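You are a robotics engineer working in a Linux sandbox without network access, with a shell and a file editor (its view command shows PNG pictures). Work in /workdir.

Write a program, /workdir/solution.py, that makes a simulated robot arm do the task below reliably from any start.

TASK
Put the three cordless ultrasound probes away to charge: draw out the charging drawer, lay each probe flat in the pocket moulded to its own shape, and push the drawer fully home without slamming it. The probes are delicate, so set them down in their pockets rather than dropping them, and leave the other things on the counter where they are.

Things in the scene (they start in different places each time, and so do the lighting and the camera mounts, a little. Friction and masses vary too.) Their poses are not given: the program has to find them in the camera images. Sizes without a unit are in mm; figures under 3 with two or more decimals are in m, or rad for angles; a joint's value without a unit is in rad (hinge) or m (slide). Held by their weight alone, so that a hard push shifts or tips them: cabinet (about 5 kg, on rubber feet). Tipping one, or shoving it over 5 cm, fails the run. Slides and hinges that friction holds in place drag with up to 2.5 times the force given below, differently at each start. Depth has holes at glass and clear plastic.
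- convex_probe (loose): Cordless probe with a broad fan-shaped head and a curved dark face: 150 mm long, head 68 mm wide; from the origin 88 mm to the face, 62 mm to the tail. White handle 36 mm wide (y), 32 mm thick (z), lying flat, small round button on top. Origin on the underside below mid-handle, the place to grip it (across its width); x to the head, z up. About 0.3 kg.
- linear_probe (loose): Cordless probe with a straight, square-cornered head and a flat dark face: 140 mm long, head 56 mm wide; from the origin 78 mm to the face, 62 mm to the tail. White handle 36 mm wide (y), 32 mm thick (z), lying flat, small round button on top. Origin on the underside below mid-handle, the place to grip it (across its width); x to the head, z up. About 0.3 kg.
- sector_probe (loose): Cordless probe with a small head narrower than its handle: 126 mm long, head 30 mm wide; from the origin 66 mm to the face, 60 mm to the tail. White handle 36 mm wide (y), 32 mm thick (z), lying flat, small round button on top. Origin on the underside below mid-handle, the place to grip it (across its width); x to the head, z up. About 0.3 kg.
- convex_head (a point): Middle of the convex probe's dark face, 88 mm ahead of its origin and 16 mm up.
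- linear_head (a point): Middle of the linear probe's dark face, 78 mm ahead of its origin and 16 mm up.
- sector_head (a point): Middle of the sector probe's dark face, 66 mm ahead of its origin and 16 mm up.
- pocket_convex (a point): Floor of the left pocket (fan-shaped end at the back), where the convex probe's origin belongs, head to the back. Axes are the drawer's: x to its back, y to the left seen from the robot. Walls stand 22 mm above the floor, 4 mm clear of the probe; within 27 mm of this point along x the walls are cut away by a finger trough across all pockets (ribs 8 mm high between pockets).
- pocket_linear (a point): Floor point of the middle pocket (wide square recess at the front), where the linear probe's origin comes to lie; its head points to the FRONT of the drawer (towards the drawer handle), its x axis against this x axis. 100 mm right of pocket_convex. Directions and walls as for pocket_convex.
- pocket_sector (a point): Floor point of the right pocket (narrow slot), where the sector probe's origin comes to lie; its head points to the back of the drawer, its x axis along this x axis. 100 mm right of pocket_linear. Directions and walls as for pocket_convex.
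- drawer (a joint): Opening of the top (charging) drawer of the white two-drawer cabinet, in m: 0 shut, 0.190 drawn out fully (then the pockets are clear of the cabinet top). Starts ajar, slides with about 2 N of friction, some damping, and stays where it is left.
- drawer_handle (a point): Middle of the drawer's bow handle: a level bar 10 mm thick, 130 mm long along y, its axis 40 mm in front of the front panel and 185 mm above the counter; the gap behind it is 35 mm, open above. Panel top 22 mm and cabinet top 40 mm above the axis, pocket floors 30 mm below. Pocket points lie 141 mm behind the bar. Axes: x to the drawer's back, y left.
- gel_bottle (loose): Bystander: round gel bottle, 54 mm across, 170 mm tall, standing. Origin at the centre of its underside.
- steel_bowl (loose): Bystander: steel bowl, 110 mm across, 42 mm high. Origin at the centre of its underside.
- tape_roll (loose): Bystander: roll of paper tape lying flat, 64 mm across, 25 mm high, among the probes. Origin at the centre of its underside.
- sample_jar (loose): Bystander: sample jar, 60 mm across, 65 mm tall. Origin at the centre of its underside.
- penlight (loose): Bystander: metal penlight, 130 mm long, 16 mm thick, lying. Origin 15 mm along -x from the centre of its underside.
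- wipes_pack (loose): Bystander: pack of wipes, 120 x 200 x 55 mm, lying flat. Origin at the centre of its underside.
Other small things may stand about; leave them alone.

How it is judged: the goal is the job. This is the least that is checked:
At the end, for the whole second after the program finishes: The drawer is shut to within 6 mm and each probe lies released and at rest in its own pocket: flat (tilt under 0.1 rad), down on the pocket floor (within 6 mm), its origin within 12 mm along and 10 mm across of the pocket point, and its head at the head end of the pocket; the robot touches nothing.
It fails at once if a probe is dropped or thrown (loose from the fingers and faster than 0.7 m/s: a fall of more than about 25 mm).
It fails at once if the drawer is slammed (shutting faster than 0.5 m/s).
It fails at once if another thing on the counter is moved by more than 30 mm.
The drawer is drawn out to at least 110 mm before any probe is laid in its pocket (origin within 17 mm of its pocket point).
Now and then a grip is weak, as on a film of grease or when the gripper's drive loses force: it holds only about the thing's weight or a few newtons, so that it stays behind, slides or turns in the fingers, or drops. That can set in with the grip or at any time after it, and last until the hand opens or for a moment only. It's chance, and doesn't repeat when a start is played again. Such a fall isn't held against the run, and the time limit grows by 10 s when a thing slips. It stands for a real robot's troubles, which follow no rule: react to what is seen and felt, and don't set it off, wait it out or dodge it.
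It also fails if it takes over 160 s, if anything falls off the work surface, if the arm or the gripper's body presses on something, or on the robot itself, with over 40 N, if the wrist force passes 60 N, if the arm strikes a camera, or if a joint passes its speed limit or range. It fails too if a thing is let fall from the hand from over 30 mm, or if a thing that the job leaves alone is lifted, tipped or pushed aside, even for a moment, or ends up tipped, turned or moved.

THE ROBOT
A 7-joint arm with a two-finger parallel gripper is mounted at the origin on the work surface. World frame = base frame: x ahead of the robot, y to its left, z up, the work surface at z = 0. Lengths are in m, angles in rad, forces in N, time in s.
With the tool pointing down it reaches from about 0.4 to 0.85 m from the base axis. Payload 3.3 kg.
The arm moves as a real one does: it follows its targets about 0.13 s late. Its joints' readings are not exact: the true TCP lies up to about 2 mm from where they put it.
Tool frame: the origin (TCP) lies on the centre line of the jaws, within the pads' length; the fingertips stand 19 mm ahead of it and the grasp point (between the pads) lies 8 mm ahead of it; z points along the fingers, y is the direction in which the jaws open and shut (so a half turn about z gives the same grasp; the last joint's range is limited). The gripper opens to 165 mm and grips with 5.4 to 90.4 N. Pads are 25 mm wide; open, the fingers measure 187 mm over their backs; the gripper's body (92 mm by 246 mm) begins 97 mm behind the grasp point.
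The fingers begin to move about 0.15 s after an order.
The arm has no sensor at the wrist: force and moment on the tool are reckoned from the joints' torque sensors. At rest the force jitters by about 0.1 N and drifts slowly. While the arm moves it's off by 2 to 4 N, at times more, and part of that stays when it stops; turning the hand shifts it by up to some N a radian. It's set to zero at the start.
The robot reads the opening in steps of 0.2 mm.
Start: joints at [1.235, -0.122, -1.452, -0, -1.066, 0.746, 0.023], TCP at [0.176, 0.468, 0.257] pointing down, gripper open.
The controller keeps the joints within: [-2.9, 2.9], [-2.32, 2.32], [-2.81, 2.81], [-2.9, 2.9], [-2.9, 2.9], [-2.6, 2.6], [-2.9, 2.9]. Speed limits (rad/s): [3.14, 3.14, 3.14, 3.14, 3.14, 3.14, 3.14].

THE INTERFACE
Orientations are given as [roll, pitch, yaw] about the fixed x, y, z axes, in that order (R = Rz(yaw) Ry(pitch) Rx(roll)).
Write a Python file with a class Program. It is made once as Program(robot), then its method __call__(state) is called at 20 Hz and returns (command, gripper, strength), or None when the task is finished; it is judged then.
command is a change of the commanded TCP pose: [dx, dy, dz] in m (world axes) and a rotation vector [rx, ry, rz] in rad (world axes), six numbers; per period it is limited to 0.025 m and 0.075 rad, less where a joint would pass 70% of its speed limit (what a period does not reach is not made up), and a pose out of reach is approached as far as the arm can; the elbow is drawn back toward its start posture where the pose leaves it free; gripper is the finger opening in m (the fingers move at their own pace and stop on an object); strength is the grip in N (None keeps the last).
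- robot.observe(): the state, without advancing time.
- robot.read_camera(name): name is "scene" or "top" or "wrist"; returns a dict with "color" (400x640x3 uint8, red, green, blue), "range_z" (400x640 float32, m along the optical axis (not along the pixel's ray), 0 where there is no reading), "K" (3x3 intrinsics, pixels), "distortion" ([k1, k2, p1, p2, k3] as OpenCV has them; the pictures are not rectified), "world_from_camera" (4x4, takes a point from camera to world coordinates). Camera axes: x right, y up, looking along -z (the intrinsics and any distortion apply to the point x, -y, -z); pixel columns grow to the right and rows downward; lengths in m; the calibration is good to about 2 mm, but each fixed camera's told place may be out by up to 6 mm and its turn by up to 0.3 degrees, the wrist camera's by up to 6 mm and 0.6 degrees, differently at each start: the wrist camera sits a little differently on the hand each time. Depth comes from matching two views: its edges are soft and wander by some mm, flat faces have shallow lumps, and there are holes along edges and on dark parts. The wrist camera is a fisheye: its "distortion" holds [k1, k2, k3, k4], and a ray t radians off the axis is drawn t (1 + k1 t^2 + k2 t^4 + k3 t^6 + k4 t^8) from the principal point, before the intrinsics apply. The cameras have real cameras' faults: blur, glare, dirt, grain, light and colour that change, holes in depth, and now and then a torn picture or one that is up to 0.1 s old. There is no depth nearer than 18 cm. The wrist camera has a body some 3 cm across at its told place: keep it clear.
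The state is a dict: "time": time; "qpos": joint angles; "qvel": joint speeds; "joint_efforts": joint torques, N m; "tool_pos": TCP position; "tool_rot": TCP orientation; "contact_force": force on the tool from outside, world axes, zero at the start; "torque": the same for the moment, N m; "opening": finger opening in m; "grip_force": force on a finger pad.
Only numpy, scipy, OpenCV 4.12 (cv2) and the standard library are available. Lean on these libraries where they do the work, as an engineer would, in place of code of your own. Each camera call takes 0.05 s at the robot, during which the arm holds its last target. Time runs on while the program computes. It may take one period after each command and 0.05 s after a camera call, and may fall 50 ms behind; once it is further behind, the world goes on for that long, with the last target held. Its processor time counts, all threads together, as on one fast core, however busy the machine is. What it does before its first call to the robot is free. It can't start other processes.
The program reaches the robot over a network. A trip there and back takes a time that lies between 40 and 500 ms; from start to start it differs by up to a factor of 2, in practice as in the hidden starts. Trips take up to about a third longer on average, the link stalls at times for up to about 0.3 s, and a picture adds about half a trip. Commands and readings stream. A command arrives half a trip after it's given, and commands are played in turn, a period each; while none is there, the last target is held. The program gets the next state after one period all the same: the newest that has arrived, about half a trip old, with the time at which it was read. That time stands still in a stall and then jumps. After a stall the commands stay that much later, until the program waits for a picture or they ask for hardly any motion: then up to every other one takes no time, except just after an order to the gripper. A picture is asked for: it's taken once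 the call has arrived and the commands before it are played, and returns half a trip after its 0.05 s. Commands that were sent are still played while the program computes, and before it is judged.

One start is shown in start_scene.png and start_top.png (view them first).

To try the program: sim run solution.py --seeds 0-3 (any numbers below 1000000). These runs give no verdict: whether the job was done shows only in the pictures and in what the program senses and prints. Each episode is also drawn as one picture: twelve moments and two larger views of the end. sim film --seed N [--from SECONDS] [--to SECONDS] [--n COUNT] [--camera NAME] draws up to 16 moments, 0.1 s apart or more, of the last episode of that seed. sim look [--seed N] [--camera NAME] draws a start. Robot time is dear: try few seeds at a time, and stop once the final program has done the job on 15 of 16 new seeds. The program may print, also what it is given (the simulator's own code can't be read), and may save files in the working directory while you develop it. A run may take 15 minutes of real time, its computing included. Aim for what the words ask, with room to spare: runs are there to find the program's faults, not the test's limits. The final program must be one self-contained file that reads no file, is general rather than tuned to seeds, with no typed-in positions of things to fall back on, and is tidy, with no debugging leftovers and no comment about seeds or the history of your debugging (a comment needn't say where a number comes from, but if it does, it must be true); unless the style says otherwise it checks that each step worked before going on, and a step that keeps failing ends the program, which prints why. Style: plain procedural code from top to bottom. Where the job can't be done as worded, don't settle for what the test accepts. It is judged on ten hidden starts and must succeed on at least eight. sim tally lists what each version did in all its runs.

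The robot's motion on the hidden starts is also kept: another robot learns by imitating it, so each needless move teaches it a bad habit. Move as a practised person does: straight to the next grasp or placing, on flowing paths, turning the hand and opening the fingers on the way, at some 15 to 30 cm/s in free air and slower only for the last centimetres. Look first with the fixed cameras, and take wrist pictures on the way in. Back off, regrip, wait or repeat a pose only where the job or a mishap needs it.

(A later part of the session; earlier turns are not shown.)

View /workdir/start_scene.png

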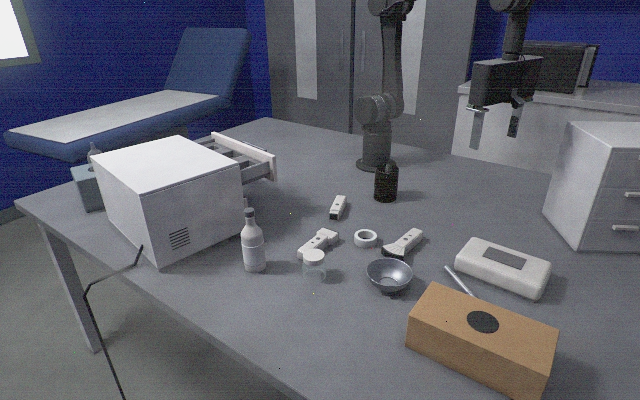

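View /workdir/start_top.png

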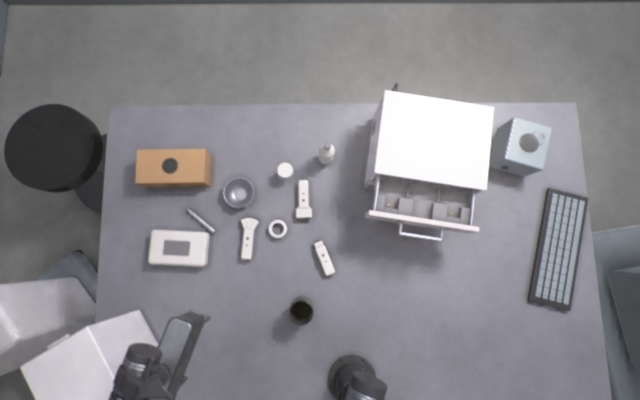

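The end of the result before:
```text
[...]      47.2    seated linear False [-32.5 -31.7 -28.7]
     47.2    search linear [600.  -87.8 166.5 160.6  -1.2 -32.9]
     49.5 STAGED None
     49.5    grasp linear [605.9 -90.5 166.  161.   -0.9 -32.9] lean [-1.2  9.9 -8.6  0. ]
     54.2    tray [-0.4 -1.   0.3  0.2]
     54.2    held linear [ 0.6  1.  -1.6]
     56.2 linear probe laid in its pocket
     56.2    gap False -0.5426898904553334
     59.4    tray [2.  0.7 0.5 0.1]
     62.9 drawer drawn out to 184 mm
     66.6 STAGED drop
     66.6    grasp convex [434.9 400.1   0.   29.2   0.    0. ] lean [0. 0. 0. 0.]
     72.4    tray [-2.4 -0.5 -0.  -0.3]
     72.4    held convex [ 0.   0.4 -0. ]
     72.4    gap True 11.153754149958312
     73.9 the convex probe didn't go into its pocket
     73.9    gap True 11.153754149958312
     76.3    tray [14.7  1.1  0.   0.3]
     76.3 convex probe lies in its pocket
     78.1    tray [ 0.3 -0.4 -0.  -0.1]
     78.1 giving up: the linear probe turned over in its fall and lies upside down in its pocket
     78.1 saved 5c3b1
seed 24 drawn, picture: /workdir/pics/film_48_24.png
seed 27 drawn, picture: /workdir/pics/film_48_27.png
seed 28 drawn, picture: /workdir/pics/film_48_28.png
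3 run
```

```bash
cd /workdir && cat -n solution.py | sed -n 1,460p
```

```bash
cd /workdir && cat -n solution.py | sed -n 461,920p
```

```text
     1	"""Put three ultrasound probes away in the cabinet's charging drawer.
     2	
     3	Everything is found in depth pictures: roughly from the top camera, then exactly from the wrist
     4	camera on the way in. The steps that move the arm are generators that yield one command a period.
     5	
     6	Frames are 4x4 matrices and poses are [x, y, z, yaw, pitch, roll]. The hand's frame lies at the TCP,
     7	with z back along the fingers and x towards the wrist camera, so an upright hand has no pitch or roll.
     8	"""
     9	from itertools import product
    10	from types import SimpleNamespace
    11	
    12	import cv2
    13	import numpy as np
    14	from scipy.ndimage import convolve1d, map_coordinates
    15	from scipy.optimize import least_squares, linear_sum_assignment
    16	from scipy.spatial import ConvexHull, cKDTree
    17	from scipy.spatial.transform import Rotation
    18	
    19	# The cabinet's frame lies on the counter below the middle of its front edge, the tray's below the
    20	# middle pocket's point; both have x to the back. Heights are above the counter.
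    21	CABINET_TOP, PANEL_TOP, BAR_HEIGHT, SIDE_TOP, WALL_TOP, FLOOR = 0.225, 0.207, 0.185, 0.187, 0.177, 0.155
    22	CABINET_DEPTH, CABINET_WIDTH, PANEL_THICK, BAR_THICK = 0.270, 0.350, 0.014, 0.010
    23	BAR_AHEAD = 0.040 + PANEL_THICK         # of the cabinet, with the drawer shut
    24	BAR_TO_POCKETS = 0.141
    25	TROUGH_HALF = 0.027
    26	DRAWN_OUT = 0.186                       # just short of the drawer's stop
    27	
    28	# Outlines are (x, half width) in mm. A probe's head begins at `neck`; `grip` is the place along x
    29	# nearest its centre of mass at which the fingers still fit the trough. The farthest pocket comes first.
    30	HANDLE_WIDTH, HANDLE_TOP, HEAD_TOP = 0.036, 0.032, 0.029
    31	SHOULDER = 0.026                        # where a sight line grazes a probe's rounded edges
    32	PROBES = {
    33	    "sector": SimpleNamespace(
    34	        outline=[(-60, 14), (-56, 18), (42, 18), (44, 15), (66, 15)],
    35	        recess=[(-64, 22), (27, 22), (70, 21)],
    36	        neck=0.042, grip=0.0, pocket_y=-0.1, pocket_yaw=0.0),
    37	    "linear": SimpleNamespace(
    38	        outline=[(-62, 14), (-58, 18), (32, 18), (44, 28), (78, 28)],
    39	        recess=[(-66, 22), (27, 22), (27, 32), (82, 32)],
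    40	        neck=0.038, grip=0.008, pocket_y=0.0, pocket_yaw=np.pi),
    41	    "convex": SimpleNamespace(
    42	        outline=[(-62, 14), (-58, 18), (44, 18), (78, 33), (85, 19), (88, 0)],
    43	        recess=[(-66, 22), (45, 22), (64, 31), (64, 38), (92, 38)],
    44	        neck=0.042, grip=0.008, pocket_y=0.1, pocket_yaw=0.0),
    45	}
    46	
    47	# Parts of the hand as (x from, x to, half width, underside) in its frame.
    48	PAD_HALF, PADS_AHEAD, HAND_TOP = 0.0125, 0.008, 0.25
    49	BODY = [(-0.046, 0.046, 0.123, 0.089), (0.0, 0.09, 0.05, 0.075), (-0.02, 0.02, 0.08, 0.07)]
    50	FINGERS = [(-PAD_HALF, PAD_HALF, 0.038, -0.019)]
    51	LOAD = [(-0.08, 0.08, 0.034, -0.03), (-0.04, 0.04, 0.03, -0.05)]     # a probe, level or slipped
    52	NEAREST = 0.42                          # to the base that paths lead the hand
    53	YAW_RANGE = 2.75                        # of the hand, either side of the arm's bearing
    54	
    55	PERIOD = 0.05
    56	FAST, MEDIUM, SLOW, CREEP, TURN_RATE = 0.28, 0.16, 0.07, 0.035, 1.1
    57	BLEND = np.hanning(11)[1:-1] / np.hanning(11).sum()
    58	MARGIN = 0.02                           # kept from obstacles in free air
    59	GRIP_HEIGHT = 0.030                     # TCP above a probe's underside
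    60	BAR_GRIP_HEIGHT = BAR_HEIGHT + 0.005
    61	LOOK_AT_PROBE, LOOK_AT_BAR, LOOK_AT_POCKET = 0.09, 0.25, 0.275
    62	BAR_OPENING, PROBE_OPENING = 0.034, 0.054
    63	BAR_STRENGTH, PROBE_STRENGTH = 25.0, 35.0
    64	BUMP = 12.0                             # change of force that means a collision
    65	MISFIT = 0.33                           # above which a thing in a wrist view isn't taken for a probe
    66	TRIES, PROBE_TRIES = 4, 6
    67	EDGE_BLUR = 0.002                       # by which the wrist camera's depth shrinks the cabinet's top
    68	CELL, FIELD_HALF = 0.0005, 0.2          # raster of the outlines' distance fields
    69	
    70	
    71	class Failure(Exception):
    72	    """The job can't go on."""
    73	
    74	
    75	# ------------------------------------------------------------------ geometry
    76	
    77	def frame(x=0.0, y=0.0, z=0.0, yaw=0.0, pitch=0.0, roll=0.0):
    78	    matrix = np.eye(4)
    79	    matrix[:3, :3] = Rotation.from_euler("ZYX", [yaw, pitch, roll]).as_matrix()
    80	    matrix[:3, 3] = x, y, z
    81	    return matrix
    82	
    83	
    84	def pose_of(matrix):
    85	    return np.r_[matrix[:3, 3], Rotation.from_matrix(matrix[:3, :3]).as_euler("ZYX")]
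    86	
    87	
    88	def to_local(matrix, points):
    89	    return (points - matrix[:3, 3]) @ matrix[:3, :3]
    90	
    91	
    92	def to_world(matrix, points):
    93	    return points @ matrix[:3, :3].T + matrix[:3, 3]
    94	
    95	
    96	def wrap(angle):
    97	    return (angle + np.pi) % (2 * np.pi) - np.pi
    98	
    99	
   100	def bearing(point):
   101	    return np.arctan2(point[1], point[0])
   102	
   103	
   104	def apart(first, second):
   105	    """Level distance between two frames."""
   106	    return np.linalg.norm(first[:2, 3] - second[:2, 3])
   107	
   108	
   109	def mirrored(half_outline):
   110	    half = np.array(half_outline) / 1000
   111	    return np.vstack([half, half[::-1] * [1, -1]])
   112	
   113	
   114	def distance_field(*polygons):
   115	    """Signed distance to the polygons' union, negative inside."""
   116	    size = round(2 * FIELD_HALF / CELL) + 1
   117	    mask = np.zeros((size, size), np.uint8)
   118	    for polygon in polygons:
   119	        cv2.fillPoly(mask, [np.round((polygon[:, ::-1] + FIELD_HALF) / CELL).astype(np.int32)], 1)
   120	    outside = cv2.distanceTransform(1 - mask, cv2.DIST_L2, cv2.DIST_MASK_PRECISE)
   121	    inside = cv2.distanceTransform(mask, cv2.DIST_L2, cv2.DIST_MASK_PRECISE)
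   122	    return (outside - np.maximum(inside - 1, 0)) * CELL
   123	
   124	
   125	def distance(field, points):
   126	    cells = np.moveaxis(np.nan_to_num(points[..., :2] + FIELD_HALF), -1, 0) / CELL
   127	    return map_coordinates(field, cells, order=1, mode="nearest")
   128	
   129	
   130	def pocket(tray, kind):
   131	    """The frame of a probe that lies in its pocket."""
   132	    return tray @ frame(0, PROBES[kind].pocket_y, FLOOR, PROBES[kind].pocket_yaw)
   133	
   134	
   135	def tray_of(cabinet, opening):
   136	    return cabinet @ frame(BAR_TO_POCKETS - BAR_AHEAD - opening)
   137	
   138	
   139	def uncovered(scene, kind):
   140	    """Whether the drawer is out far enough for a probe to pass the cabinet's top on its way into its pocket."""
   141	    back = (mirrored(PROBES[kind].outline)[:, 0] * np.cos(PROBES[kind].pocket_yaw)).max()
   142	    return to_local(scene.cabinet, scene.tray[:3, 3])[0] + back < -0.004
   143	
   144	
   145	def middle_of(kind):
   146	    """The middle of a probe's length, in its frame."""
   147	    outline = PROBES[kind].outline
   148	    return frame((outline[0][0] + outline[-1][0]) / 2000)
   149	
   150	
   151	def probe_at(spot, kind):
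   152	    """The frame of a probe at a spot. A spot is a frame below the middle of a thing, with x along it."""
   153	    return spot @ np.linalg.inv(middle_of(kind))
   154	
   155	
   156	def level_grid(length, width):
   157	    x, y = np.meshgrid(np.arange(*length, 0.005), np.arange(-width / 2, width / 2 + 0.001, 0.005))
   158	    return np.c_[x.ravel(), y.ravel(), np.zeros(x.size)]
   159	
   160	
   161	PROBE_FIELD = {kind: distance_field(mirrored(probe.outline)) for kind, probe in PROBES.items()}
   162	WALL_FIELD = -distance_field(
   163	    mirrored([(-1000 * TROUGH_HALF, 150), (1000 * TROUGH_HALF, 150)]),
   164	    *(mirrored(probe.recess) * np.cos(probe.pocket_yaw) + [0, probe.pocket_y] for probe in PROBES.values()))
   165	
   166	
   167	# ------------------------------------------------------------------ depth pictures
   168	
   169	def pixel_rays(shot, fisheye):
   170	    """Each pixel's point at unit depth, in camera axes."""
   171	    rows, columns = shot["range_z"].shape
   172	    pixels = np.dstack(np.meshgrid(np.arange(columns), np.arange(rows))).reshape(-1, 1, 2).astype(float)
   173	    undistort = cv2.fisheye.undistortPoints if fisheye else cv2.undistortPoints
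   174	    flat = undistort(pixels, np.array(shot["K"], float), np.array(shot["distortion"], float))
   175	    return np.dstack([flat.reshape(rows, columns, 2) * [1, -1], -np.ones((rows, columns))])
   176	
   177	
   178	def take_picture(rig, name):
   179	    """A view: the camera's frame, its colours, and a grid of world points (thin holes filled, else NaN)."""
   180	    shot = rig.robot.read_camera(name)
   181	    if name not in rig.rays:
   182	        rig.rays[name] = pixel_rays(shot, fisheye=name == "wrist")
   183	    depth = shot["range_z"].astype(np.float32)
   184	    known = (depth > 0).astype(np.float32)
   185	    thin = cv2.morphologyEx(known, cv2.MORPH_CLOSE, np.ones((5, 5))) > 0
   186	    around = cv2.GaussianBlur(depth, (5, 5), 1.2) / np.maximum(cv2.GaussianBlur(known, (5, 5), 1.2), 1e-6)
   187	    depth = cv2.medianBlur(np.where(known > 0, depth, around), 3)
   188	    depth[~thin] = np.nan
   189	    camera = np.array(shot["world_from_camera"]) @ rig.mount_error.get(name, np.eye(4))
   190	    points = to_world(camera, rig.rays[name] * depth[..., None])
   191	    return SimpleNamespace(points=points, camera=camera, colours=shot["color"])
   192	
   193	
   194	def moved(view, shift):
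   195	    return SimpleNamespace(points=to_world(shift, view.points), camera=shift @ view.camera)
   196	
   197	
   198	def crop(view, centre, radius):
   199	    """The part of a view that shows the surroundings of a frame's origin."""
   200	    near = np.linalg.norm(view.points[::4, ::4] - centre[:3, 3], axis=2) < radius
   201	    x, y, width, height = 4 * np.array(cv2.boundingRect(near.astype(np.uint8)))
   202	    return SimpleNamespace(points=view.points[y:y + height + 2, x:x + width + 2], camera=view.camera)
   203	
   204	
   205	def grown(mask, size):
   206	    return cv2.dilate(mask.astype(np.uint8), np.ones((size, size))) > 0
   207	
   208	
   209	def patches(view, mask, thinnest):
   210	    """The points of each sizeable patch of a mask, its thin parts removed."""
   211	    kernel = cv2.getStructuringElement(cv2.MORPH_ELLIPSE, (thinnest, thinnest))
   212	    mask = cv2.morphologyEx(cv2.medianBlur(mask.astype(np.uint8), 3), cv2.MORPH_OPEN, kernel)
   213	    mask[np.isnan(view.points[..., 2])] = 0
   214	    count, labels, stats, _ = cv2.connectedComponentsWithStats(mask)
   215	    return [view.points[labels == label] for label in range(1, count) if stats[label, cv2.CC_STAT_AREA] > 60]
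   216	
   217	
   218	def fit_linear(inputs, values, noise):
   219	    """Robust fit of values = inputs @ slopes + offset; returns the slopes and then the offset."""
   220	    terms = np.c_[inputs, np.ones(len(values))]
   221	    start = np.linalg.lstsq(terms, values, rcond=None)[0]
   222	    return least_squares(lambda fit: terms @ fit - values, start, jac=lambda _: terms.copy(),
   223	                         loss="cauchy", f_scale=noise).x
   224	
   225	
   226	def edge_points(view, place, level, ceiling):
   227	    """Where the seen surface crosses a level, in a place's frame, away from holes and from higher things."""
   228	    points = to_local(place, view.points)
   229	    points[grown(~(points[..., 2] < ceiling), 5)] = np.nan
   230	    found = []
   231	    for first, second in ((points[:, :-1], points[:, 1:]), (points[:-1], points[1:])):
   232	        crossing = (first[..., 2] - level) * (second[..., 2] - level) < 0
   233	        first, second = first[crossing], second[crossing]
   234	        found.append(first + (second - first) * (level - first[:, 2:]) / (second[:, 2:] - first[:, 2:]))
   235	    return np.vstack(found)
   236	
   237	
   238	def edge_rays(view, place, level, top, ceiling):
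   239	    """Sight lines along the edges of a flat top, each as its world points at `level` and at `top`.
   240	
   241	    Such a line meets a side that faces the camera at `level`, and grazes any other side at its top.
   242	    """
   243	    low = edge_points(view, place, level, ceiling)
   244	    eye = to_local(place, view.camera[:3, 3])
   245	    return to_world(place, np.stack([low, low + (eye - low) * (top - level) / (eye[2] - level)], axis=1))
   246	
   247	
   248	def edge_errors(field, rays, place):
   249	    return distance(field, to_local(place, rays)).min(axis=1)
   250	
   251	
   252	def fit_outline(field, rays, place, reach):
   253	    """Slide and turn a frame in its own plane until its outline lies on the edges within reach.
   254	
   255	    Returns the new frame and the number of edge points on the outline.
   256	    """
   257	    def shifted(move):
   258	        return place @ frame(move[0], move[1], 0, move[2])
   259	
   260	    move = np.zeros(3)
   261	    for limit in (reach, 0.005):
   262	        near = rays[np.abs(edge_errors(field, rays, shifted(move))) < limit]
   263	        if len(near) < 10:
   264	            return place, 0
   265	        near = near[::1 + len(near) // 400]
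   266	        move = least_squares(lambda m: np.r_[edge_errors(field, near, shifted(m)), m * [0.3, 0.3, 0.03]], move,
   267	                             x_scale=[1, 1, 10], loss="cauchy", f_scale=limit / 4, ftol=1e-4).x
   268	    return shifted(move), np.sum(np.abs(edge_errors(field, rays, shifted(move))) < 0.003)
   269	
   270	
   271	# ------------------------------------------------------------------ calibrating the cameras
   272	
   273	def levelling(view):
   274	    """The shift that tilts and raises the camera so that the counter lies at z = 0, or None."""
   275	    points = view.points[::5, ::5].reshape(-1, 3)
   276	    points = points[(np.abs(points[:, 2]) < 0.02) & (np.linalg.norm(points[:, :2], axis=1) < 1.0)]
   277	    if len(points) < 300:
   278	        return None
   279	    along_x, along_y, offset = fit_linear(points[:, :2], points[:, 2], 0.002)
   280	    eye = view.camera[:3, 3]
   281	    height = eye[2] - (along_x * eye[0] + along_y * eye[1] + offset)
   282	    return frame(eye[0], eye[1], height, 0, along_x, -along_y) @ frame(*-eye)
   283	
   284	
   285	def finger_offset(view, hand, opening):
   286	    """How far from their true place the view shows the open fingers, in the hand's frame, or None."""
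   287	    points = to_local(hand, view.points.reshape(-1, 3))
   288	    offsets = []
   289	    for side in (1, -1):
   290	        behind_pad = side * points[:, 1] - opening / 2
   291	        on_finger = (np.abs(points[:, 0]) < 0.03) & (np.abs(behind_pad) < 0.02) & (np.abs(points[:, 2]) < 0.017)
   292	        if on_finger.sum() > 100:
   293	            offsets.append([np.percentile(points[on_finger, 0], 90) - PAD_HALF,
   294	                            side * np.percentile(behind_pad[on_finger], 30), 0])
   295	    return np.mean(offsets, axis=0) if offsets else None
   296	
   297	
   298	def calibrate_wrist(rig):
   299	    """Find how the wrist camera really sits, from the counter and the open fingers; returns the corrected view."""
   300	    hand = hand_frame(rig.state)
   301	    for _ in range(TRIES):
   302	        view = take_picture(rig, "wrist")
   303	        shift = levelling(view)
   304	        offset = None if shift is None else finger_offset(moved(view, shift), hand, rig.state["opening"])
   305	        if offset is not None and np.linalg.norm(offset) < 0.012:
   306	            shift = frame(*-hand[:3, :3] @ offset) @ shift
   307	            rig.mount_error["wrist"] = np.linalg.inv(view.camera) @ shift @ view.camera
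   308	            return moved(view, shift)
   309	    raise Failure("the wrist camera doesn't show the counter and the fingers")
   310	
   311	
   312	# ------------------------------------------------------------------ finding the cabinet
   313	
   314	def rough_cabinet(view):
   315	    """The cabinet's frame, from the level rectangle of its top's size and height, or None."""
   316	    for points in patches(view, np.abs(view.points[..., 2] - CABINET_TOP) < 0.008, 7):
   317	        centre, sides, angle = cv2.minAreaRect(points[:, :2].astype(np.float32))
   318	        if np.abs(np.sort(sides) - [CABINET_DEPTH, CABINET_WIDTH]).max() < 0.04:
   319	            yaw = np.radians(angle) + (np.pi / 2 if sides[0] > sides[1] else 0)
   320	            if np.cos(yaw - bearing(centre)) < 0:
   321	                yaw += np.pi
   322	            return frame(*centre, 0, yaw) @ frame(-CABINET_DEPTH / 2)
   323	    return None
   324	
   325	
   326	def fit_cabinet(view, cabinet):
   327	    """The cabinet's frame, moved onto the front edge of its top, or None."""
   328	    edge = edge_points(crop(view, cabinet @ frame(z=CABINET_TOP), 0.2), cabinet, CABINET_TOP - 0.006, CABINET_TOP + 0.01)
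   329	    edge = edge[(np.abs(edge[:, :2]) < [0.025, 0.15]).all(axis=1)]
   330	    if len(edge) < 40 or np.ptp(edge[:, 1]) < 0.1:
   331	        return None
   332	    slope, offset = fit_linear(edge[:, 1], edge[:, 0], 0.001)
   333	    return cabinet @ frame(offset - EDGE_BLUR, yaw=-slope)
   334	
   335	
   336	def drawer_opening(view, cabinet):
   337	    """The drawer's opening, from where the top of its front panel lies, or None."""
   338	    x, y, z = to_local(cabinet, view.points.reshape(-1, 3)).T
   339	    x = x[(np.abs(z - PANEL_TOP) < 0.005) & (np.abs(y) < 0.15) & (x < -0.002) & (x > -0.22)]
   340	    if len(x) < 60:
   341	        return None
   342	    counts, bins = np.histogram(x, np.arange(-0.22, 0.001, 0.002))
   343	    peak = bins[np.convolve(counts, np.ones(5), "same").argmax()]
   344	    return -np.median(x[np.abs(x - peak) < 0.012]) - PANEL_THICK / 2
   345	
   346	
   347	def fit_tray(view, tray):
   348	    """The tray's frame, moved onto the pockets' walls, or None. The drawer may have been nudged in."""
   349	    view = crop(view, tray @ frame(z=WALL_TOP), 0.18)
   350	    points = to_local(tray, view.points.reshape(-1, 3))
   351	    tops = points[(np.abs(points - [0, 0, WALL_TOP]) < [0.08, 0.14, 0.005]).all(axis=1), 2]
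   352	    if len(tops) < 200:
   353	        return None
   354	    tray = tray @ frame(z=np.median(tops) - WALL_TOP)
   355	    rays = edge_rays(view, tray, (FLOOR + WALL_TOP) / 2, WALL_TOP - 0.004, WALL_TOP + 0.005)
   356	    for nudge in (0, 0.02, 0.04):
   357	        guess = tray @ frame(nudge)
   358	        inside = rays[(np.abs(to_local(guess, rays[:, 0])[:, :2]) < [0.098, 0.16]).all(axis=1)]
   359	        fitted, support = fit_outline(WALL_FIELD, inside, guess, 0.016)
   360	        if support > max(60, 0.62 * len(inside)):
   361	            return fitted
   362	    return None
   363	
   364	
   365	# ------------------------------------------------------------------ finding the probes
   366	
   367	def top_errors(view, place, kind):
   368	    """How far the points seen inside a probe's outline lie above where its top belongs."""
   369	    points = to_local(place, view.points.reshape(-1, 3))
   370	    points = points[(np.abs(points - [0, 0, HANDLE_TOP]) < [0.09, 0.04, 0.05]).all(axis=1)]
   371	    points = points[distance(PROBE_FIELD[kind], points) < -0.007]
   372	    return points[:, 2] - np.where(points[:, 0] < PROBES[kind].neck, HANDLE_TOP, HEAD_TOP)
   373	
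   374	
   375	def read_probe(view, spot, kinds):
   376	    """Fit each kind, either way round, to the thing at a spot.
   377	
   378	    Returns (misfit, kind, frame) for each fit, the best first; the misfit runs from 0 for a perfect match to 1.
   379	    """
   380	    level = HANDLE_TOP / 2 if spot[2, 3] < FLOOR / 2 else WALL_TOP - FLOOR + 0.002
   381	    view = crop(view, spot @ frame(z=level), 0.12)
   382	    rays = edge_rays(view, spot, level, SHOULDER, HANDLE_TOP + 0.01)
   383	    rays = rays[(np.abs(to_local(spot, rays[:, 1])[:, :2]) < [0.095, 0.045]).all(axis=1)]
   384	    readings = []
   385	    for kind, turn in product(kinds, (0, np.pi)):
   386	        place = probe_at(spot @ frame(yaw=turn), kind)
   387	        place, support = fit_outline(PROBE_FIELD[kind], rays, place, 0.02)
   388	        top = top_errors(view, place, kind)
   389	        misfit = 1.0
   390	        if support >= 30 and len(top) >= 30:
   391	            errors = edge_errors(PROBE_FIELD[kind], rays, place), top - np.clip(np.median(top), -0.003, 0.003)
   392	            misfit = np.mean([np.mean(np.minimum((error / 0.005) ** 2, 1)) for error in errors])
   393	        readings.append((misfit, kind, place))
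   394	    return sorted(readings, key=lambda reading: reading[0])
   395	
   396	
   397	def probe_spots(view, mask, may_tilt):
   398	    """The spots of the probe-sized patches of a mask; they lie flat on the counter unless they `may_tilt`."""
   399	    spots = []
   400	    for points in patches(view, mask, 5):
   401	        middle = points.mean(axis=0)
   402	        spot = frame(middle[0], middle[1], 0, bearing(np.linalg.eigh(np.cov(points[:, :2].T))[1][:, 1]))
   403	        if may_tilt:
   404	            local = to_local(spot, points)
   405	            along, across, height = fit_linear(local[:, :2], local[:, 2], 0.001)
   406	            if height > HANDLE_TOP + 0.006 or abs(along) > 0.08:
   407	                spot = spot @ frame(0, 0, height, 0, -np.arctan(along), np.arctan(across)) @ frame(z=-HANDLE_TOP)
   408	        low, high = np.percentile(to_local(spot, points)[:, :2], [1, 99], axis=0)
   409	        length, width = high - low
   410	        if 0.08 < length < 0.18 and 0.012 < width < 0.08 and spot[2, 2] > 0.6:
   411	            spots.append(spot @ frame((low[0] + high[0]) / 2))
   412	    return spots
   413	
   414	
   415	def search(view, scene, kind):
   416	    """The spot of a strayed probe, among what stands out on the counter or in the drawer and wasn't there before."""
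   417	    heights = view.points[..., 2]
   418	    mask = (heights > SHOULDER) & (heights < 0.075)
   419	    old = cKDTree(scene.things[scene.things[:, 2] > SHOULDER, :2])
   420	    mask[mask] = old.query(view.points[mask][:, :2])[0] > 0.012
   421	    mask |= (np.abs(to_local(scene.tray, view.points) - [0.007, 0, WALL_TOP + 0.03]) < [0.09, 0.146, 0.026]).all(axis=2)
   422	    for other in PROBES.keys() - scene.lost:
   423	        points = to_local(whereabouts(scene, other), view.points[mask])
   424	        mask[mask] = (distance(PROBE_FIELD[other], points) > 0.005) | (np.abs(points[:, 2] - 0.016) > 0.021)
   425	    readings = [read_probe(view, spot, [kind])[0] for spot in probe_spots(view, mask, may_tilt=True)]
   426	    misfit, _, place = min(readings, key=lambda reading: reading[0], default=(1, kind, None))
   427	    return place @ middle_of(kind) if misfit < MISFIT else None
   428	
   429	
   430	def whereabouts(scene, kind):
   431	    return probe_at(scene.spots[kind], kind) if kind in scene.spots else pocket(scene.tray, kind)
   432	
   433	
   434	def rough_probes(view, cabinet):
   435	    """Each probe's spot, x towards its head, or None. A doubt is settled for the smaller turn into the pocket."""
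   436	    def doubt(reading):
   437	        misfit, kind, place = reading
   438	        return misfit + 0.04 * (1 - place[:3, 0] @ pocket(cabinet, kind)[:3, 0])
   439	
   440	    best = []
   441	    for spot in probe_spots(view, np.abs(view.points[..., 2] - HEAD_TOP) < 0.009, may_tilt=False):
   442	        readings = read_probe(view, spot, PROBES)
   443	        best.append([min((reading for reading in readings if reading[1] == kind), key=doubt) for kind in PROBES])
   444	    if len(best) < len(PROBES):
   445	        return None
   446	    rows, columns = linear_sum_assignment([[doubt(reading) for reading in row] for row in best])
   447	    chosen = [best[row][column] for column, row in sorted(zip(columns, rows))]
   448	    if max(misfit for misfit, _, _ in chosen) > 0.55:
   449	        return None
   450	    return {kind: place @ middle_of(kind) for _, kind, place in chosen}
   451	
   452	
   453	def refine_spots(view, spots):
   454	    """Correct the spots, and above all which end is the head, of the probes that a wrist view shows clearly."""
   455	    for kind, spot in spots.items():
   456	        (misfit, _, place), (reverse, _, _) = read_probe(view, spot, [kind])
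   457	        if misfit < min(0.2, reverse - 0.05):
   458	            spots[kind] = place @ middle_of(kind)
   459	
   460
```

```text
   461	def seated(view, tray, kind):
   462	    """Whether a probe lies flat on its pocket's floor; None if the view doesn't show it."""
   463	    errors = top_errors(view, pocket(tray, kind), kind)
   464	    return bool(np.mean(np.abs(errors) < 0.0035) > 0.8) if len(errors) >= 60 else None
   465	
   466	
   467	def shows_button(view, place):
   468	    """Whether a probe's dark button is on top. Overexposure leaves only a trace of it."""
   469	    on_top = (np.abs(to_local(place, view.points) - [0, 0, HANDLE_TOP]) < [0.025, 0.009, 0.005]).all(axis=2)
   470	    shades = cv2.blur(view.colours.mean(axis=2), (3, 3))[on_top]
   471	    white = np.median(shades)
   472	    return shades.min() < white * (0.98 if white > 245 else 0.9)
   473	
   474	
   475	def fit_held(view, place, kind):
   476	    """The frame of the probe in the fingers, which may have slid or pitched from `place`, or None."""
   477	    view = crop(view, place, 0.12)
   478	    points = view.points[view.points[..., 2] > SIDE_TOP + 0.012]
   479	    x, y, z = to_local(place, points).T
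   480	    strip = (np.abs(y) < 0.011) & (np.abs(x) < 0.055) & (z < 0.06)
   481	    x, z = x[strip], z[strip] - np.where(x[strip] < PROBES[kind].neck, HANDLE_TOP, HEAD_TOP)
   482	    if len(x) < 40 or np.ptp(x) < 0.025:
   483	        return None
   484	    slope, offset = fit_linear(x, z, 0.001)
   485	    if np.mean(np.abs(slope * x + offset - z) < 0.003) < 0.6:
   486	        return None
   487	    pivot = frame(PROBES[kind].grip, 0, GRIP_HEIGHT - PADS_AHEAD)
   488	    pitched = pivot @ frame(pitch=-np.arctan(slope)) @ np.linalg.inv(pivot)
   489	    top = to_world(pitched, np.array([0, 0, HANDLE_TOP]))
   490	    place = place @ frame(z=slope * top[0] + offset + HANDLE_TOP - top[2]) @ pitched
   491	    rays = edge_rays(view, place, 0.0, SHOULDER, HANDLE_TOP + 0.01)
   492	    fitted, _ = fit_outline(PROBE_FIELD[kind], rays, place, 0.016)
   493	    slide = to_local(place, fitted[:3, 3])[0]
   494	    return place @ frame(np.sign(slide) * np.clip(2 * (abs(slide) - 0.0025), 0, abs(slide)))
   495	
   496	
   497	# ------------------------------------------------------------------ obstacles
   498	
   499	def things_on_counter(view, hand, cabinet, spots):
   500	    """The highest point in each square centimetre, without the robot, the drawer and the probes."""
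   501	    along, across, height = np.moveaxis(to_local(frame(yaw=bearing(hand[:3, 3])), view.points), -1, 0)
   502	    arm = (height > CABINET_TOP) & (np.abs(across) < 0.16) & (along < np.linalg.norm(hand[:2, 3]) + 0.12)
   503	    points = view.points[(height > 0.012) & (np.hypot(along, across) > 0.15) & ~grown(arm, 11)]
   504	    drawer = (np.abs(to_local(cabinet, points)[:, :2] - [-0.15, 0]) < [0.16, 0.19]).all(axis=1)
   505	    points = points[~drawer]
   506	    for kind, spot in spots.items():
   507	        beside = distance(PROBE_FIELD[kind], to_local(probe_at(spot, kind), points)) > 0.012
   508	        points = points[beside | (points[:, 2] > HANDLE_TOP + 0.01)]
   509	    points = points[np.argsort(-points[:, 2])]
   510	    return points[np.unique(np.round(points[:, :2] / 0.01), axis=0, return_index=True)[1]]
   511	
   512	
   513	def obstacles(scene, but=None):
   514	    """Points on the tops of everything the hand must clear, `but` one probe."""
   515	    walls = level_grid((-0.0875, 0.103), 0.31)
   516	    walls[:, 2] = np.where(np.abs(walls[:, 1]) > 0.149, SIDE_TOP, WALL_TOP)
   517	    drawer = np.vstack([walls[distance(WALL_FIELD, walls) < 0],
   518	                        level_grid((-0.1, -0.086), 0.34) + [0, 0, PANEL_TOP],
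   519	                        level_grid((-0.146, -0.1), 0.13) + [0, 0, BAR_HEIGHT + BAR_THICK / 2]])
   520	    front = level_grid((0, 0.02), CABINET_WIDTH) + [0, 0, CABINET_TOP]
   521	    probe = level_grid((-0.06, 0.081), 0.04) + [0, 0, HANDLE_TOP]
   522	    probes = [to_world(whereabouts(scene, kind), probe) for kind in PROBES if kind != but]
   523	    return np.vstack([scene.things, to_world(scene.tray, drawer), to_world(scene.cabinet, front), *probes])
   524	
   525	
   526	def headroom(points, hand, parts, margin):
   527	    """How far the hand could sink straight down before one of its parts, widened by the margin, met a point."""
   528	    points = to_local(hand, points[np.abs(points[:, :2] - hand[:2, 3]).max(axis=1) < 0.22])
   529	    up = hand[2, :3] + 1e-9
   530	    room = 1.0
   531	    for back, front, half, underside in parts:
   532	        first = ([back - margin, -half - margin, underside] - points) / up
   533	        second = ([front + margin, half + margin, HAND_TOP] - points) / up
   534	        entry, leave = np.minimum(first, second).max(axis=1), np.maximum(first, second).min(axis=1)
   535	        room = entry[entry < leave].min(initial=room)
   536	    return room
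   537	
   538	
   539	def fits(points, hand, margin):
   540	    """Whether the hand can come straight down to a frame, its body keeping a margin from the points."""
   541	    return headroom(points, hand, BODY, margin) > margin and headroom(points, hand, FINGERS, 0.0015) > 0.003
   542	
   543	
   544	# ------------------------------------------------------------------ moving
   545	
   546	def hand_frame(state):
   547	    roll, pitch, yaw = state["tool_rot"]
   548	    return frame(*state["tool_pos"], yaw, pitch, roll) @ frame(pitch=np.pi)
   549	
   550	
   551	def hand_pose(hand):
   552	    """The hand's pose, its yaw counted the way round that the last joint can turn."""
   553	    pose = pose_of(hand)
   554	    pose[3] = bearing(pose) + wrap(pose[3] - bearing(pose))
   555	    return pose
   556	
   557	
   558	def command(rig, pose):
   559	    turn = Rotation.from_euler("ZYX", pose[3:]) * Rotation.from_euler("ZYX", rig.target[3:]).inv()
   560	    change = np.r_[pose[:3] - rig.target[:3], turn.as_rotvec()]
   561	    rig.target = pose
   562	    return change, rig.opening, rig.strength
   563	
   564	
   565	def hold(rig, seconds, until=lambda: False):
   566	    """Keep still for a time, or until a condition holds; returns whether it does."""
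   567	    for _ in range(round(seconds / PERIOD)):
   568	        if until():
   569	            return True
   570	        yield command(rig, rig.target)
   571	    return until()
   572	
   573	
   574	def travel(rig, legs, halt=lambda: False, opening=None):
   575	    """Pass through (hand frame, speed) legs with blended corners, the fingers going to `opening` half way.
   576	
   577	    Brakes and returns False as soon as `halt` holds.
   578	    """
   579	    poses = np.array([rig.target] + [hand_pose(hand) for hand, _ in legs])
   580	    steps = np.diff(poses, axis=0)
   581	    spans = np.maximum(np.linalg.norm(steps[:, :3], axis=1) / [speed for _, speed in legs],
   582	                       np.linalg.norm(steps[:, 3:], axis=1) / TURN_RATE)
   583	    times = np.r_[0, np.cumsum(spans)]
   584	    lead = len(BLEND) // 2
   585	    clock = PERIOD * np.arange(1 - lead, np.ceil(times[-1] / PERIOD) + lead + 1)
   586	    path = convolve1d(np.array([np.interp(clock, times, axis) for axis in poses.T]).T, BLEND, axis=0, mode="nearest")
   587	    for index, pose in enumerate(path):
   588	        if halt():
   589	            step = pose - rig.target
   590	            for share in (0.7, 0.4, 0.15):
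   591	                yield command(rig, rig.target + share * step)
   592	            return False
   593	        if opening is not None and 2 * index >= len(path):
   594	            rig.opening = opening
   595	        yield command(rig, pose)
   596	    return True
   597	
   598	
   599	def route(rig, points, goal, parts, rise=0.0, speed=FAST):
   600	    """Legs that first rise by at least `rise`, then lead clear of the base in the lowest arch over the points."""
   601	    start, end = rig.target, hand_pose(goal)
   602	    shares = np.linspace(0, 1, 31)
   603	    poses = np.linspace(start, end, len(shares))
   604	    radii = np.linalg.norm(poses[:, :2], axis=1)
   605	    bulge = max(0, min(NEAREST, radii[0], radii[-1]) - radii.min()) * np.sin(np.pi * shares)
   606	    poses[:, :2] *= (1 + bulge / radii)[:, None]
   607	    heights = np.array([pose[2] + max(0, MARGIN - headroom(points, frame(*pose), parts, MARGIN)) for pose in poses])
   608	    heights[0] = max(heights[0], start[2] + rise)
   609	    corners = np.sort(ConvexHull(np.vstack([np.c_[shares, heights], [[0, -1], [1, -1]]])).vertices)[:-2]
   610	    poses[:, 2] = np.interp(shares, shares[corners], heights[corners])
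   611	    return [(frame(*pose), speed) for pose in poses] + [(goal, speed)]
   612	
   613	
   614	def look(rig):
   615	    """A wrist view once the arm is at rest, which is also when the target is squared with the arm's reading."""
   616	    yield from hold(rig, 0.25)
   617	    view = take_picture(rig, "wrist")
   618	    rig.state = rig.robot.observe()
   619	    rig.rest_force = np.array(rig.state["contact_force"])
   620	    error = hand_pose(hand_frame(rig.state)) - rig.target
   621	    view.hand = frame(*rig.target + error)
   622	    rig.target = rig.target + error * (0.5 if np.abs(error[:3]).max() < 0.004 else 1.0)
   623	    return view
   624	
   625	
   626	def look_for(rig, what, measure):
   627	    """Take wrist pictures until `measure` finds something in one; returns that and the view."""
   628	    for _ in range(TRIES):
   629	        view = yield from look(rig)
   630	        found = measure(view)
   631	        if found is not None:
   632	            return found, view
   633	    raise Failure(f"can't make out {what}")
   634	
   635	
   636	def push_back(rig, direction):
   637	    """The force against a motion in a direction, counted from the last look."""
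   638	    return (rig.rest_force - rig.state["contact_force"]) @ direction
   639	
   640	
   641	def bumped(rig):
   642	    return push_back(rig, [0, 0, -1]) > BUMP
   643	
   644	
   645	def arrived(rig, tolerance):
   646	    return np.linalg.norm(rig.state["tool_pos"] - rig.target[:3]) < tolerance
   647	
   648	
   649	def holding(rig):
   650	    """Whether the closed fingers still stand about where they met the thing."""
   651	    return rig.opening == 0 and rig.state["opening"] > 0.75 * rig.held_width
   652	
   653	
   654	def take_hold(rig, legs, width, strength):
   655	    """Go down along the legs and close the fingers; returns whether they got there and grip something this wide."""
   656	    def grips():
   657	        return abs(rig.state["opening"] - width) < 0.22 * width
   658	
   659	    if legs and not (yield from travel(rig, legs, lambda: bumped(rig))):
   660	        return False
   661	    rig.opening, rig.strength, rig.held_width = 0.0, strength, width
   662	    yield from hold(rig, 1.5, lambda: rig.state["grip_force"] > 0.8 * strength or bumped(rig))
   663	    yield from hold(rig, 0.3, grips)
   664	    return arrived(rig, 0.006) and grips()
   665	
   666	
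   667	def lay_down(rig, legs):
   668	    """Lower the probe along the legs; returns whether it got there, unhindered and still held."""
   669	    def hindered():
   670	        return bumped(rig) or not holding(rig)
   671	
   672	    if (yield from travel(rig, legs, hindered)):
   673	        yield from hold(rig, 1.2, lambda: arrived(rig, 0.008) or hindered())
   674	    return holding(rig) and rig.state["tool_pos"][2] - legs[-1][0][2, 3] < 0.008
   675	
   676	
   677	def release(rig, opening):
   678	    rig.opening = opening
   679	    yield from hold(rig, 0.25)
   680	
   681	
   682	# ------------------------------------------------------------------ the drawer
   683	
   684	def survey(rig):
   685	    """The scene as the top camera shows it.
   686	
   687	    `spots` holds the probes still to be put away, in turn. Of those, `lost` names the ones whose spot
   688	    is only a guess, `fallen` the ones that have ever been lost, and `met` the ones whose kind has been
   689	    confirmed from close by.
   690	    """
   691	    for _ in range(TRIES):
   692	        view = take_picture(rig, "top")
   693	        shift = levelling(view)
   694	        if shift is None:
   695	            continue
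   696	        view = moved(view, shift)
   697	        cabinet = rough_cabinet(view)
   698	        if cabinet is None:
   699	            continue
   700	        opening, spots = drawer_opening(view, cabinet), rough_probes(view, cabinet)
   701	        if opening is not None and spots is not None:
   702	            things = things_on_counter(view, hand_frame(rig.state), cabinet, spots)
   703	            return SimpleNamespace(cabinet=cabinet, tray=tray_of(cabinet, opening), things=things,
   704	                                   spots=spots, lost=set(), fallen=set(), met=set())
   705	    raise Failure("the top camera doesn't show the cabinet and three probes")
   706	
   707	
   708	def measure_drawer(rig, scene):
   709	    """Update the cabinet and the tray from above the handle; returns the drawer's opening and the view."""
   710	    def measure(view):
   711	        cabinet = fit_cabinet(view, scene.cabinet)
   712	        opening = None if cabinet is None else drawer_opening(view, cabinet)
   713	        return None if opening is None else (cabinet, opening)
   714	
   715	    (scene.cabinet, opening), view = yield from look_for(rig, "the drawer's front", measure)
   716	    scene.tray = tray_of(scene.cabinet, opening)
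   717	    return opening, view
   718	
   719	
   720	def align_scene(rig, scene):
   721	    """Look at the drawer from above its handle, and shift what the top camera saw to match; returns the opening."""
   722	    rough = scene.tray
   723	    opening, view = yield from measure_drawer(rig, scene)
   724	    tray = fit_tray(view, scene.tray)
   725	    if tray is not None:
   726	        scene.cabinet = scene.cabinet @ frame(y=to_local(scene.tray, tray[:3, 3])[1])
   727	        scene.tray = tray_of(scene.cabinet, opening)
   728	    scene.things += (scene.tray - rough)[:3, 3]
   729	    refine_spots(view, scene.spots)
   730	    return opening
   731	
   732	
   733	def draw_out(rig, scene):
   734	    """Grip the handle from above and draw the drawer out."""
   735	    def at_bar(tray, height):
   736	        return tray @ frame(-BAR_TO_POCKETS, 0, height, np.pi / 2)
   737	
   738	    for _ in range(TRIES):
   739	        legs = route(rig, obstacles(scene), at_bar(scene.tray, LOOK_AT_BAR), BODY + FINGERS)
   740	        yield from travel(rig, legs, opening=BAR_OPENING)
   741	        opening = yield from align_scene(rig, scene)
   742	        legs = [(at_bar(scene.tray, PANEL_TOP + 0.022), MEDIUM), (at_bar(scene.tray, BAR_GRIP_HEIGHT), SLOW)]
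   743	        if (yield from take_hold(rig, legs, BAR_THICK, BAR_STRENGTH)):
   744	            legs = [(at_bar(tray_of(scene.cabinet, max(opening, DRAWN_OUT - 0.012)), BAR_GRIP_HEIGHT), MEDIUM),
   745	                    (at_bar(tray_of(scene.cabinet, DRAWN_OUT), BAR_GRIP_HEIGHT), SLOW)]
   746	            yield from travel(rig, legs, lambda: push_back(rig, -scene.cabinet[:3, 0]) > 2 * BUMP)
   747	            yield from hold(rig, 1.2, lambda: arrived(rig, 0.003))
   748	            slack = (rig.state["opening"] - BAR_THICK) / 2
   749	            opening = -to_local(scene.cabinet, rig.state["tool_pos"])[0] - BAR_AHEAD - slack
   750	            scene.tray = tray_of(scene.cabinet, opening)
   751	            if opening > DRAWN_OUT - 0.006:
   752	                yield from release(rig, BAR_OPENING)
   753	                print(f"drawer drawn out to {1000 * opening:.0f} mm")
   754	                return
   755	        yield from release(rig, BAR_OPENING)
   756	        print("the drawer didn't come out; taking the handle again")
   757	    raise Failure("can't draw the drawer out")
   758	
   759	
   760	def before_bar(tray, height, gap):
   761	    """The hand in front of the handle, with a gap between the edges of its fingers and the bar."""
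   762	    return tray @ frame(-BAR_TO_POCKETS - BAR_THICK / 2 - PAD_HALF - gap, 0, height)
   763	
   764	
   765	def check_seats(view, scene):
   766	    """Mark any probe that was laid down but doesn't lie right as still to be done."""
   767	    for kind in PROBES:
   768	        if kind not in scene.spots and seated(view, scene.tray, kind) is False:
   769	            print(f"the {kind} probe doesn't lie right in its pocket")
   770	            scene.spots = {kind: pocket(scene.tray, kind) @ middle_of(kind), **scene.spots}
   771	            scene.lost.add(kind)
   772	
   773	
   774	def check_pockets(rig, scene):
   775	    """On the way to the handle, see that every probe lies in its pocket."""
   776	    def measure(view):
   777	        tray = fit_tray(view, scene.tray)
   778	        return None if tray is None or any(seated(view, tray, kind) is None for kind in PROBES) else tray
   779	
   780	    legs = route(rig, obstacles(scene), before_bar(scene.tray, LOOK_AT_BAR, 0.012), BODY + FINGERS)
   781	    yield from travel(rig, legs)
   782	    scene.tray, view = yield from look_for(rig, "the probes in their pockets", measure)
   783	    cabinet = fit_cabinet(view, scene.cabinet)
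   784	    scene.cabinet = scene.cabinet if cabinet is None else cabinet
   785	    check_seats(view, scene)
   786	    for kind in scene.fallen - scene.spots.keys():
   787	        if not shows_button(view, pocket(scene.tray, kind)):
   788	            raise Failure(f"the {kind} probe turned over in its fall and lies upside down in its pocket")
   789	
   790	
   791	def push_home(rig, scene):
   792	    """Push the handle with the edges of the fingers, slowly at the end, and see that the drawer is shut."""
   793	    for _ in range(TRIES):
   794	        shut = tray_of(scene.cabinet, 0)
   795	        opening = -to_local(shut, scene.tray[:3, 3])[0]
   796	        legs = [(before_bar(scene.tray, PANEL_TOP + 0.01, 0.012), MEDIUM),
   797	                (before_bar(scene.tray, BAR_GRIP_HEIGHT, 0.012), MEDIUM),
   798	                (before_bar(scene.tray, BAR_GRIP_HEIGHT, 0), SLOW),
   799	                (before_bar(shut, BAR_GRIP_HEIGHT, min(opening, 0.012)), MEDIUM),
   800	                (before_bar(shut, BAR_GRIP_HEIGHT, -0.003), CREEP)]
   801	        yield from travel(rig, legs, lambda: push_back(rig, shut[:3, 0]) > 2 * BUMP)
   802	        yield from hold(rig, 0.2)
   803	        here = frame(*rig.target)
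   804	        legs = [(here @ frame(-0.015, 0, 0.008), MEDIUM), (here @ frame(-0.025, 0, LOOK_AT_BAR - here[2, 3]), MEDIUM)]
   805	        yield from travel(rig, legs)
   806	        opening, _ = yield from measure_drawer(rig, scene)
   807	        if opening < 0.003:
   808	            print(f"drawer shut, gap seen {1000 * opening:.1f} mm")
   809	            return
   810	        print(f"the drawer still stands {1000 * opening:.0f} mm open")
   811	    raise Failure("can't shut the drawer")
   812	
   813	
   814	# ------------------------------------------------------------------ the probes
   815	
   816	def plain_grip(kind):
   817	    """The upright hand in a probe's frame, the way round that suits its pocket."""
   818	    return frame(PROBES[kind].grip, 0, GRIP_HEIGHT, PROBES[kind].pocket_yaw)
   819	
   820	
   821	def grasp_of(place, kind):
   822	    """The hand in the plain grip on a probe, or half a turn from it if the last joint can't turn so far."""
   823	    hand = place @ plain_grip(kind)
   824	    pose = hand_pose(hand)
   825	    return hand if abs(pose[3] - bearing(pose)) < YAW_RANGE else hand @ frame(yaw=np.pi)
   826	
   827	
   828	def suits_pocket(points, tray, kind, held):
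   829	    """Whether a probe whose frame in the hand is `held` can be laid in its pocket like that."""
   830	    hand = pocket(tray, kind) @ np.linalg.inv(held)
   831	    lean = np.abs(pose_of(np.linalg.inv(tray) @ hand)[3:])
   832	    return (lean < [1.0, 0.6, 0.4]).all() and fits(points, hand, 0.005)
   833	
   834	
   835	def clear_grasp(points, tray, place, kind):
   836	    """The grasp nearest the plain one that keeps the hand off the points, or None.
   837	
   838	    Leaning along the probe is preferred to leaning across it, a narrow margin comes next, and last
   839	    comes a grasp that has to be changed on the counter before the probe can go into its pocket.
   840	    """
   841	    points = np.vstack([points, level_grid((-0.15, 0.15), 0.3)[::2] + [place[0, 3], place[1, 3], 0]])
   842	    plain = grasp_of(place, kind)
   843	    changes = product((0, 0.005, 0.01), (0, -0.025, 0.025), (0, -0.15, 0.15, -0.3, 0.3, -0.45, 0.45, -0.7, 0.7),
   844	                      (0, 0.1, -0.1, 0.2, -0.2, 0.35, -0.35))
   845	    terms = ((0, 0.012, True), (0.5, 0.005, True), (2.0, 0.005, False))
   846	    options = sorted(product(changes, terms), key=lambda option: np.abs(option[0]) @ [30, 20, 1, 3] + option[1][0])
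   847	    for (lift, slide, pitch, roll), (_, margin, direct) in options:
   848	        hand = plain @ frame(slide, 0, lift - PADS_AHEAD, 0, pitch, roll) @ frame(z=PADS_AHEAD)
   849	        if fits(points, hand, margin) and (not direct or suits_pocket(points, tray, kind, np.linalg.inv(hand) @ place)):
   850	            return hand
   851	    return None
   852	
   853	
   854	def find_lost(rig, scene, kind):
   855	    """Look round for a lost probe and note its spot, or strike it off if it lies in its pocket."""
   856	    x, y, z = scene.spots[kind][:3, 3]
   857	    lookouts = [frame(x, y, LOOK_AT_POCKET, bearing((x, y))) @ frame(-0.05, 0.12),
   858	                scene.tray @ frame(-BAR_TO_POCKETS, CABINET_WIDTH, LOOK_AT_POCKET),
   859	                before_bar(scene.tray, LOOK_AT_POCKET, -0.03)]
   860	    for lookout in lookouts if z < FLOOR / 2 else lookouts[::-1]:
   861	        yield from travel(rig, route(rig, obstacles(scene), lookout, BODY + FINGERS))
   862	        view = yield from look(rig)
   863	        if lookout is lookouts[-1]:
   864	            tray = fit_tray(view, scene.tray)
   865	            scene.tray = scene.tray if tray is None else tray
   866	            if seated(view, scene.tray, kind):
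   867	                del scene.spots[kind]
   868	                break
   869	        spot = search(view, scene, kind)
   870	        if spot is not None:
   871	            scene.spots[kind] = spot
   872	            break
   873	    else:
   874	        raise Failure(f"can't find the {kind} probe lying in view and more or less flat")
   875	    scene.lost.remove(kind)
   876	    scene.fallen.add(kind)
   877	
   878	
   879	def approach(rig, scene, kind):
   880	    """Bring the open hand over a probe and look at it. Returns what kind it is and its frame, None if it's not there."""
   881	    spot, points = scene.spots[kind], obstacles(scene)
   882	    x, y, z, yaw, _, _ = hand_pose(grasp_of(probe_at(spot, kind), kind))
   883	    hover = frame(x, y, z + LOOK_AT_PROBE, yaw)
   884	    hover[2, 3] += max(0, MARGIN - headroom(points, hover, BODY + FINGERS, MARGIN))
   885	    yield from travel(rig, route(rig, points, hover, BODY + FINGERS), opening=PROBE_OPENING)
   886	    view = yield from look(rig)
   887	
   888	    readings = read_probe(view, spot, [kind] if kind in scene.met else scene.spots.keys() - scene.met)
   889	    misfit, seen, place = min(readings, key=lambda reading: reading[0] + 0.04 * (reading[1] != kind))
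   890	    if misfit > MISFIT:
   891	        return kind, None
   892	    if seen != kind:
   893	        scene.spots[kind] = scene.spots[seen] @ frame(yaw=PROBES[seen].pocket_yaw - PROBES[kind].pocket_yaw)
   894	    scene.spots[seen] = place @ middle_of(seen)
   895	    scene.met.add(seen)
   896	    return seen, place
   897	
   898	
   899	def let_go(rig, scene, kind, held):
   900	    """Open the hand, and expect the probe below where the fingers last had it; after a fall that is only a guess."""
   901	    x, y, z, yaw, _, _ = pose_of(rig.last_held @ held @ middle_of(kind))
   902	    over_drawer = z > FLOOR / 2 and (np.abs(to_local(scene.tray, np.array([x, y, 0]))[:2]) < [0.11, 0.16]).all()
   903	    scene.spots[kind] = frame(x, y, WALL_TOP if over_drawer else 0, yaw)
   904	    if z > 0.04:
   905	        scene.lost.add(kind)
   906	    yield from release(rig, PROBE_OPENING)
   907	
   908	
   909	def free_place(rig, points, grip, turn):
   910	    """The hand's frame at the nearest place where a probe, in this grip and so turned, can be laid on the counter."""
   911	    first = bearing(rig.target) - 0.1
   912	    hands = [frame(yaw=angle) @ frame(radius, 0, 0, turn) @ grip
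   913	             for angle, radius in product(first + np.arange(0, 1.4, 0.05), np.arange(0.44, 0.66, 0.02))]
   914	    for margin, hand in product((0.04, 0.025, 0.012), hands):
   915	        if headroom(points, hand, BODY + FINGERS + LOAD[:1], margin) > 0:
   916	            return hand
   917	    raise Failure("there is no room on the counter to take a new grip")
   918	
   919	
   920	def set_down(rig, scene, kind, held):
```

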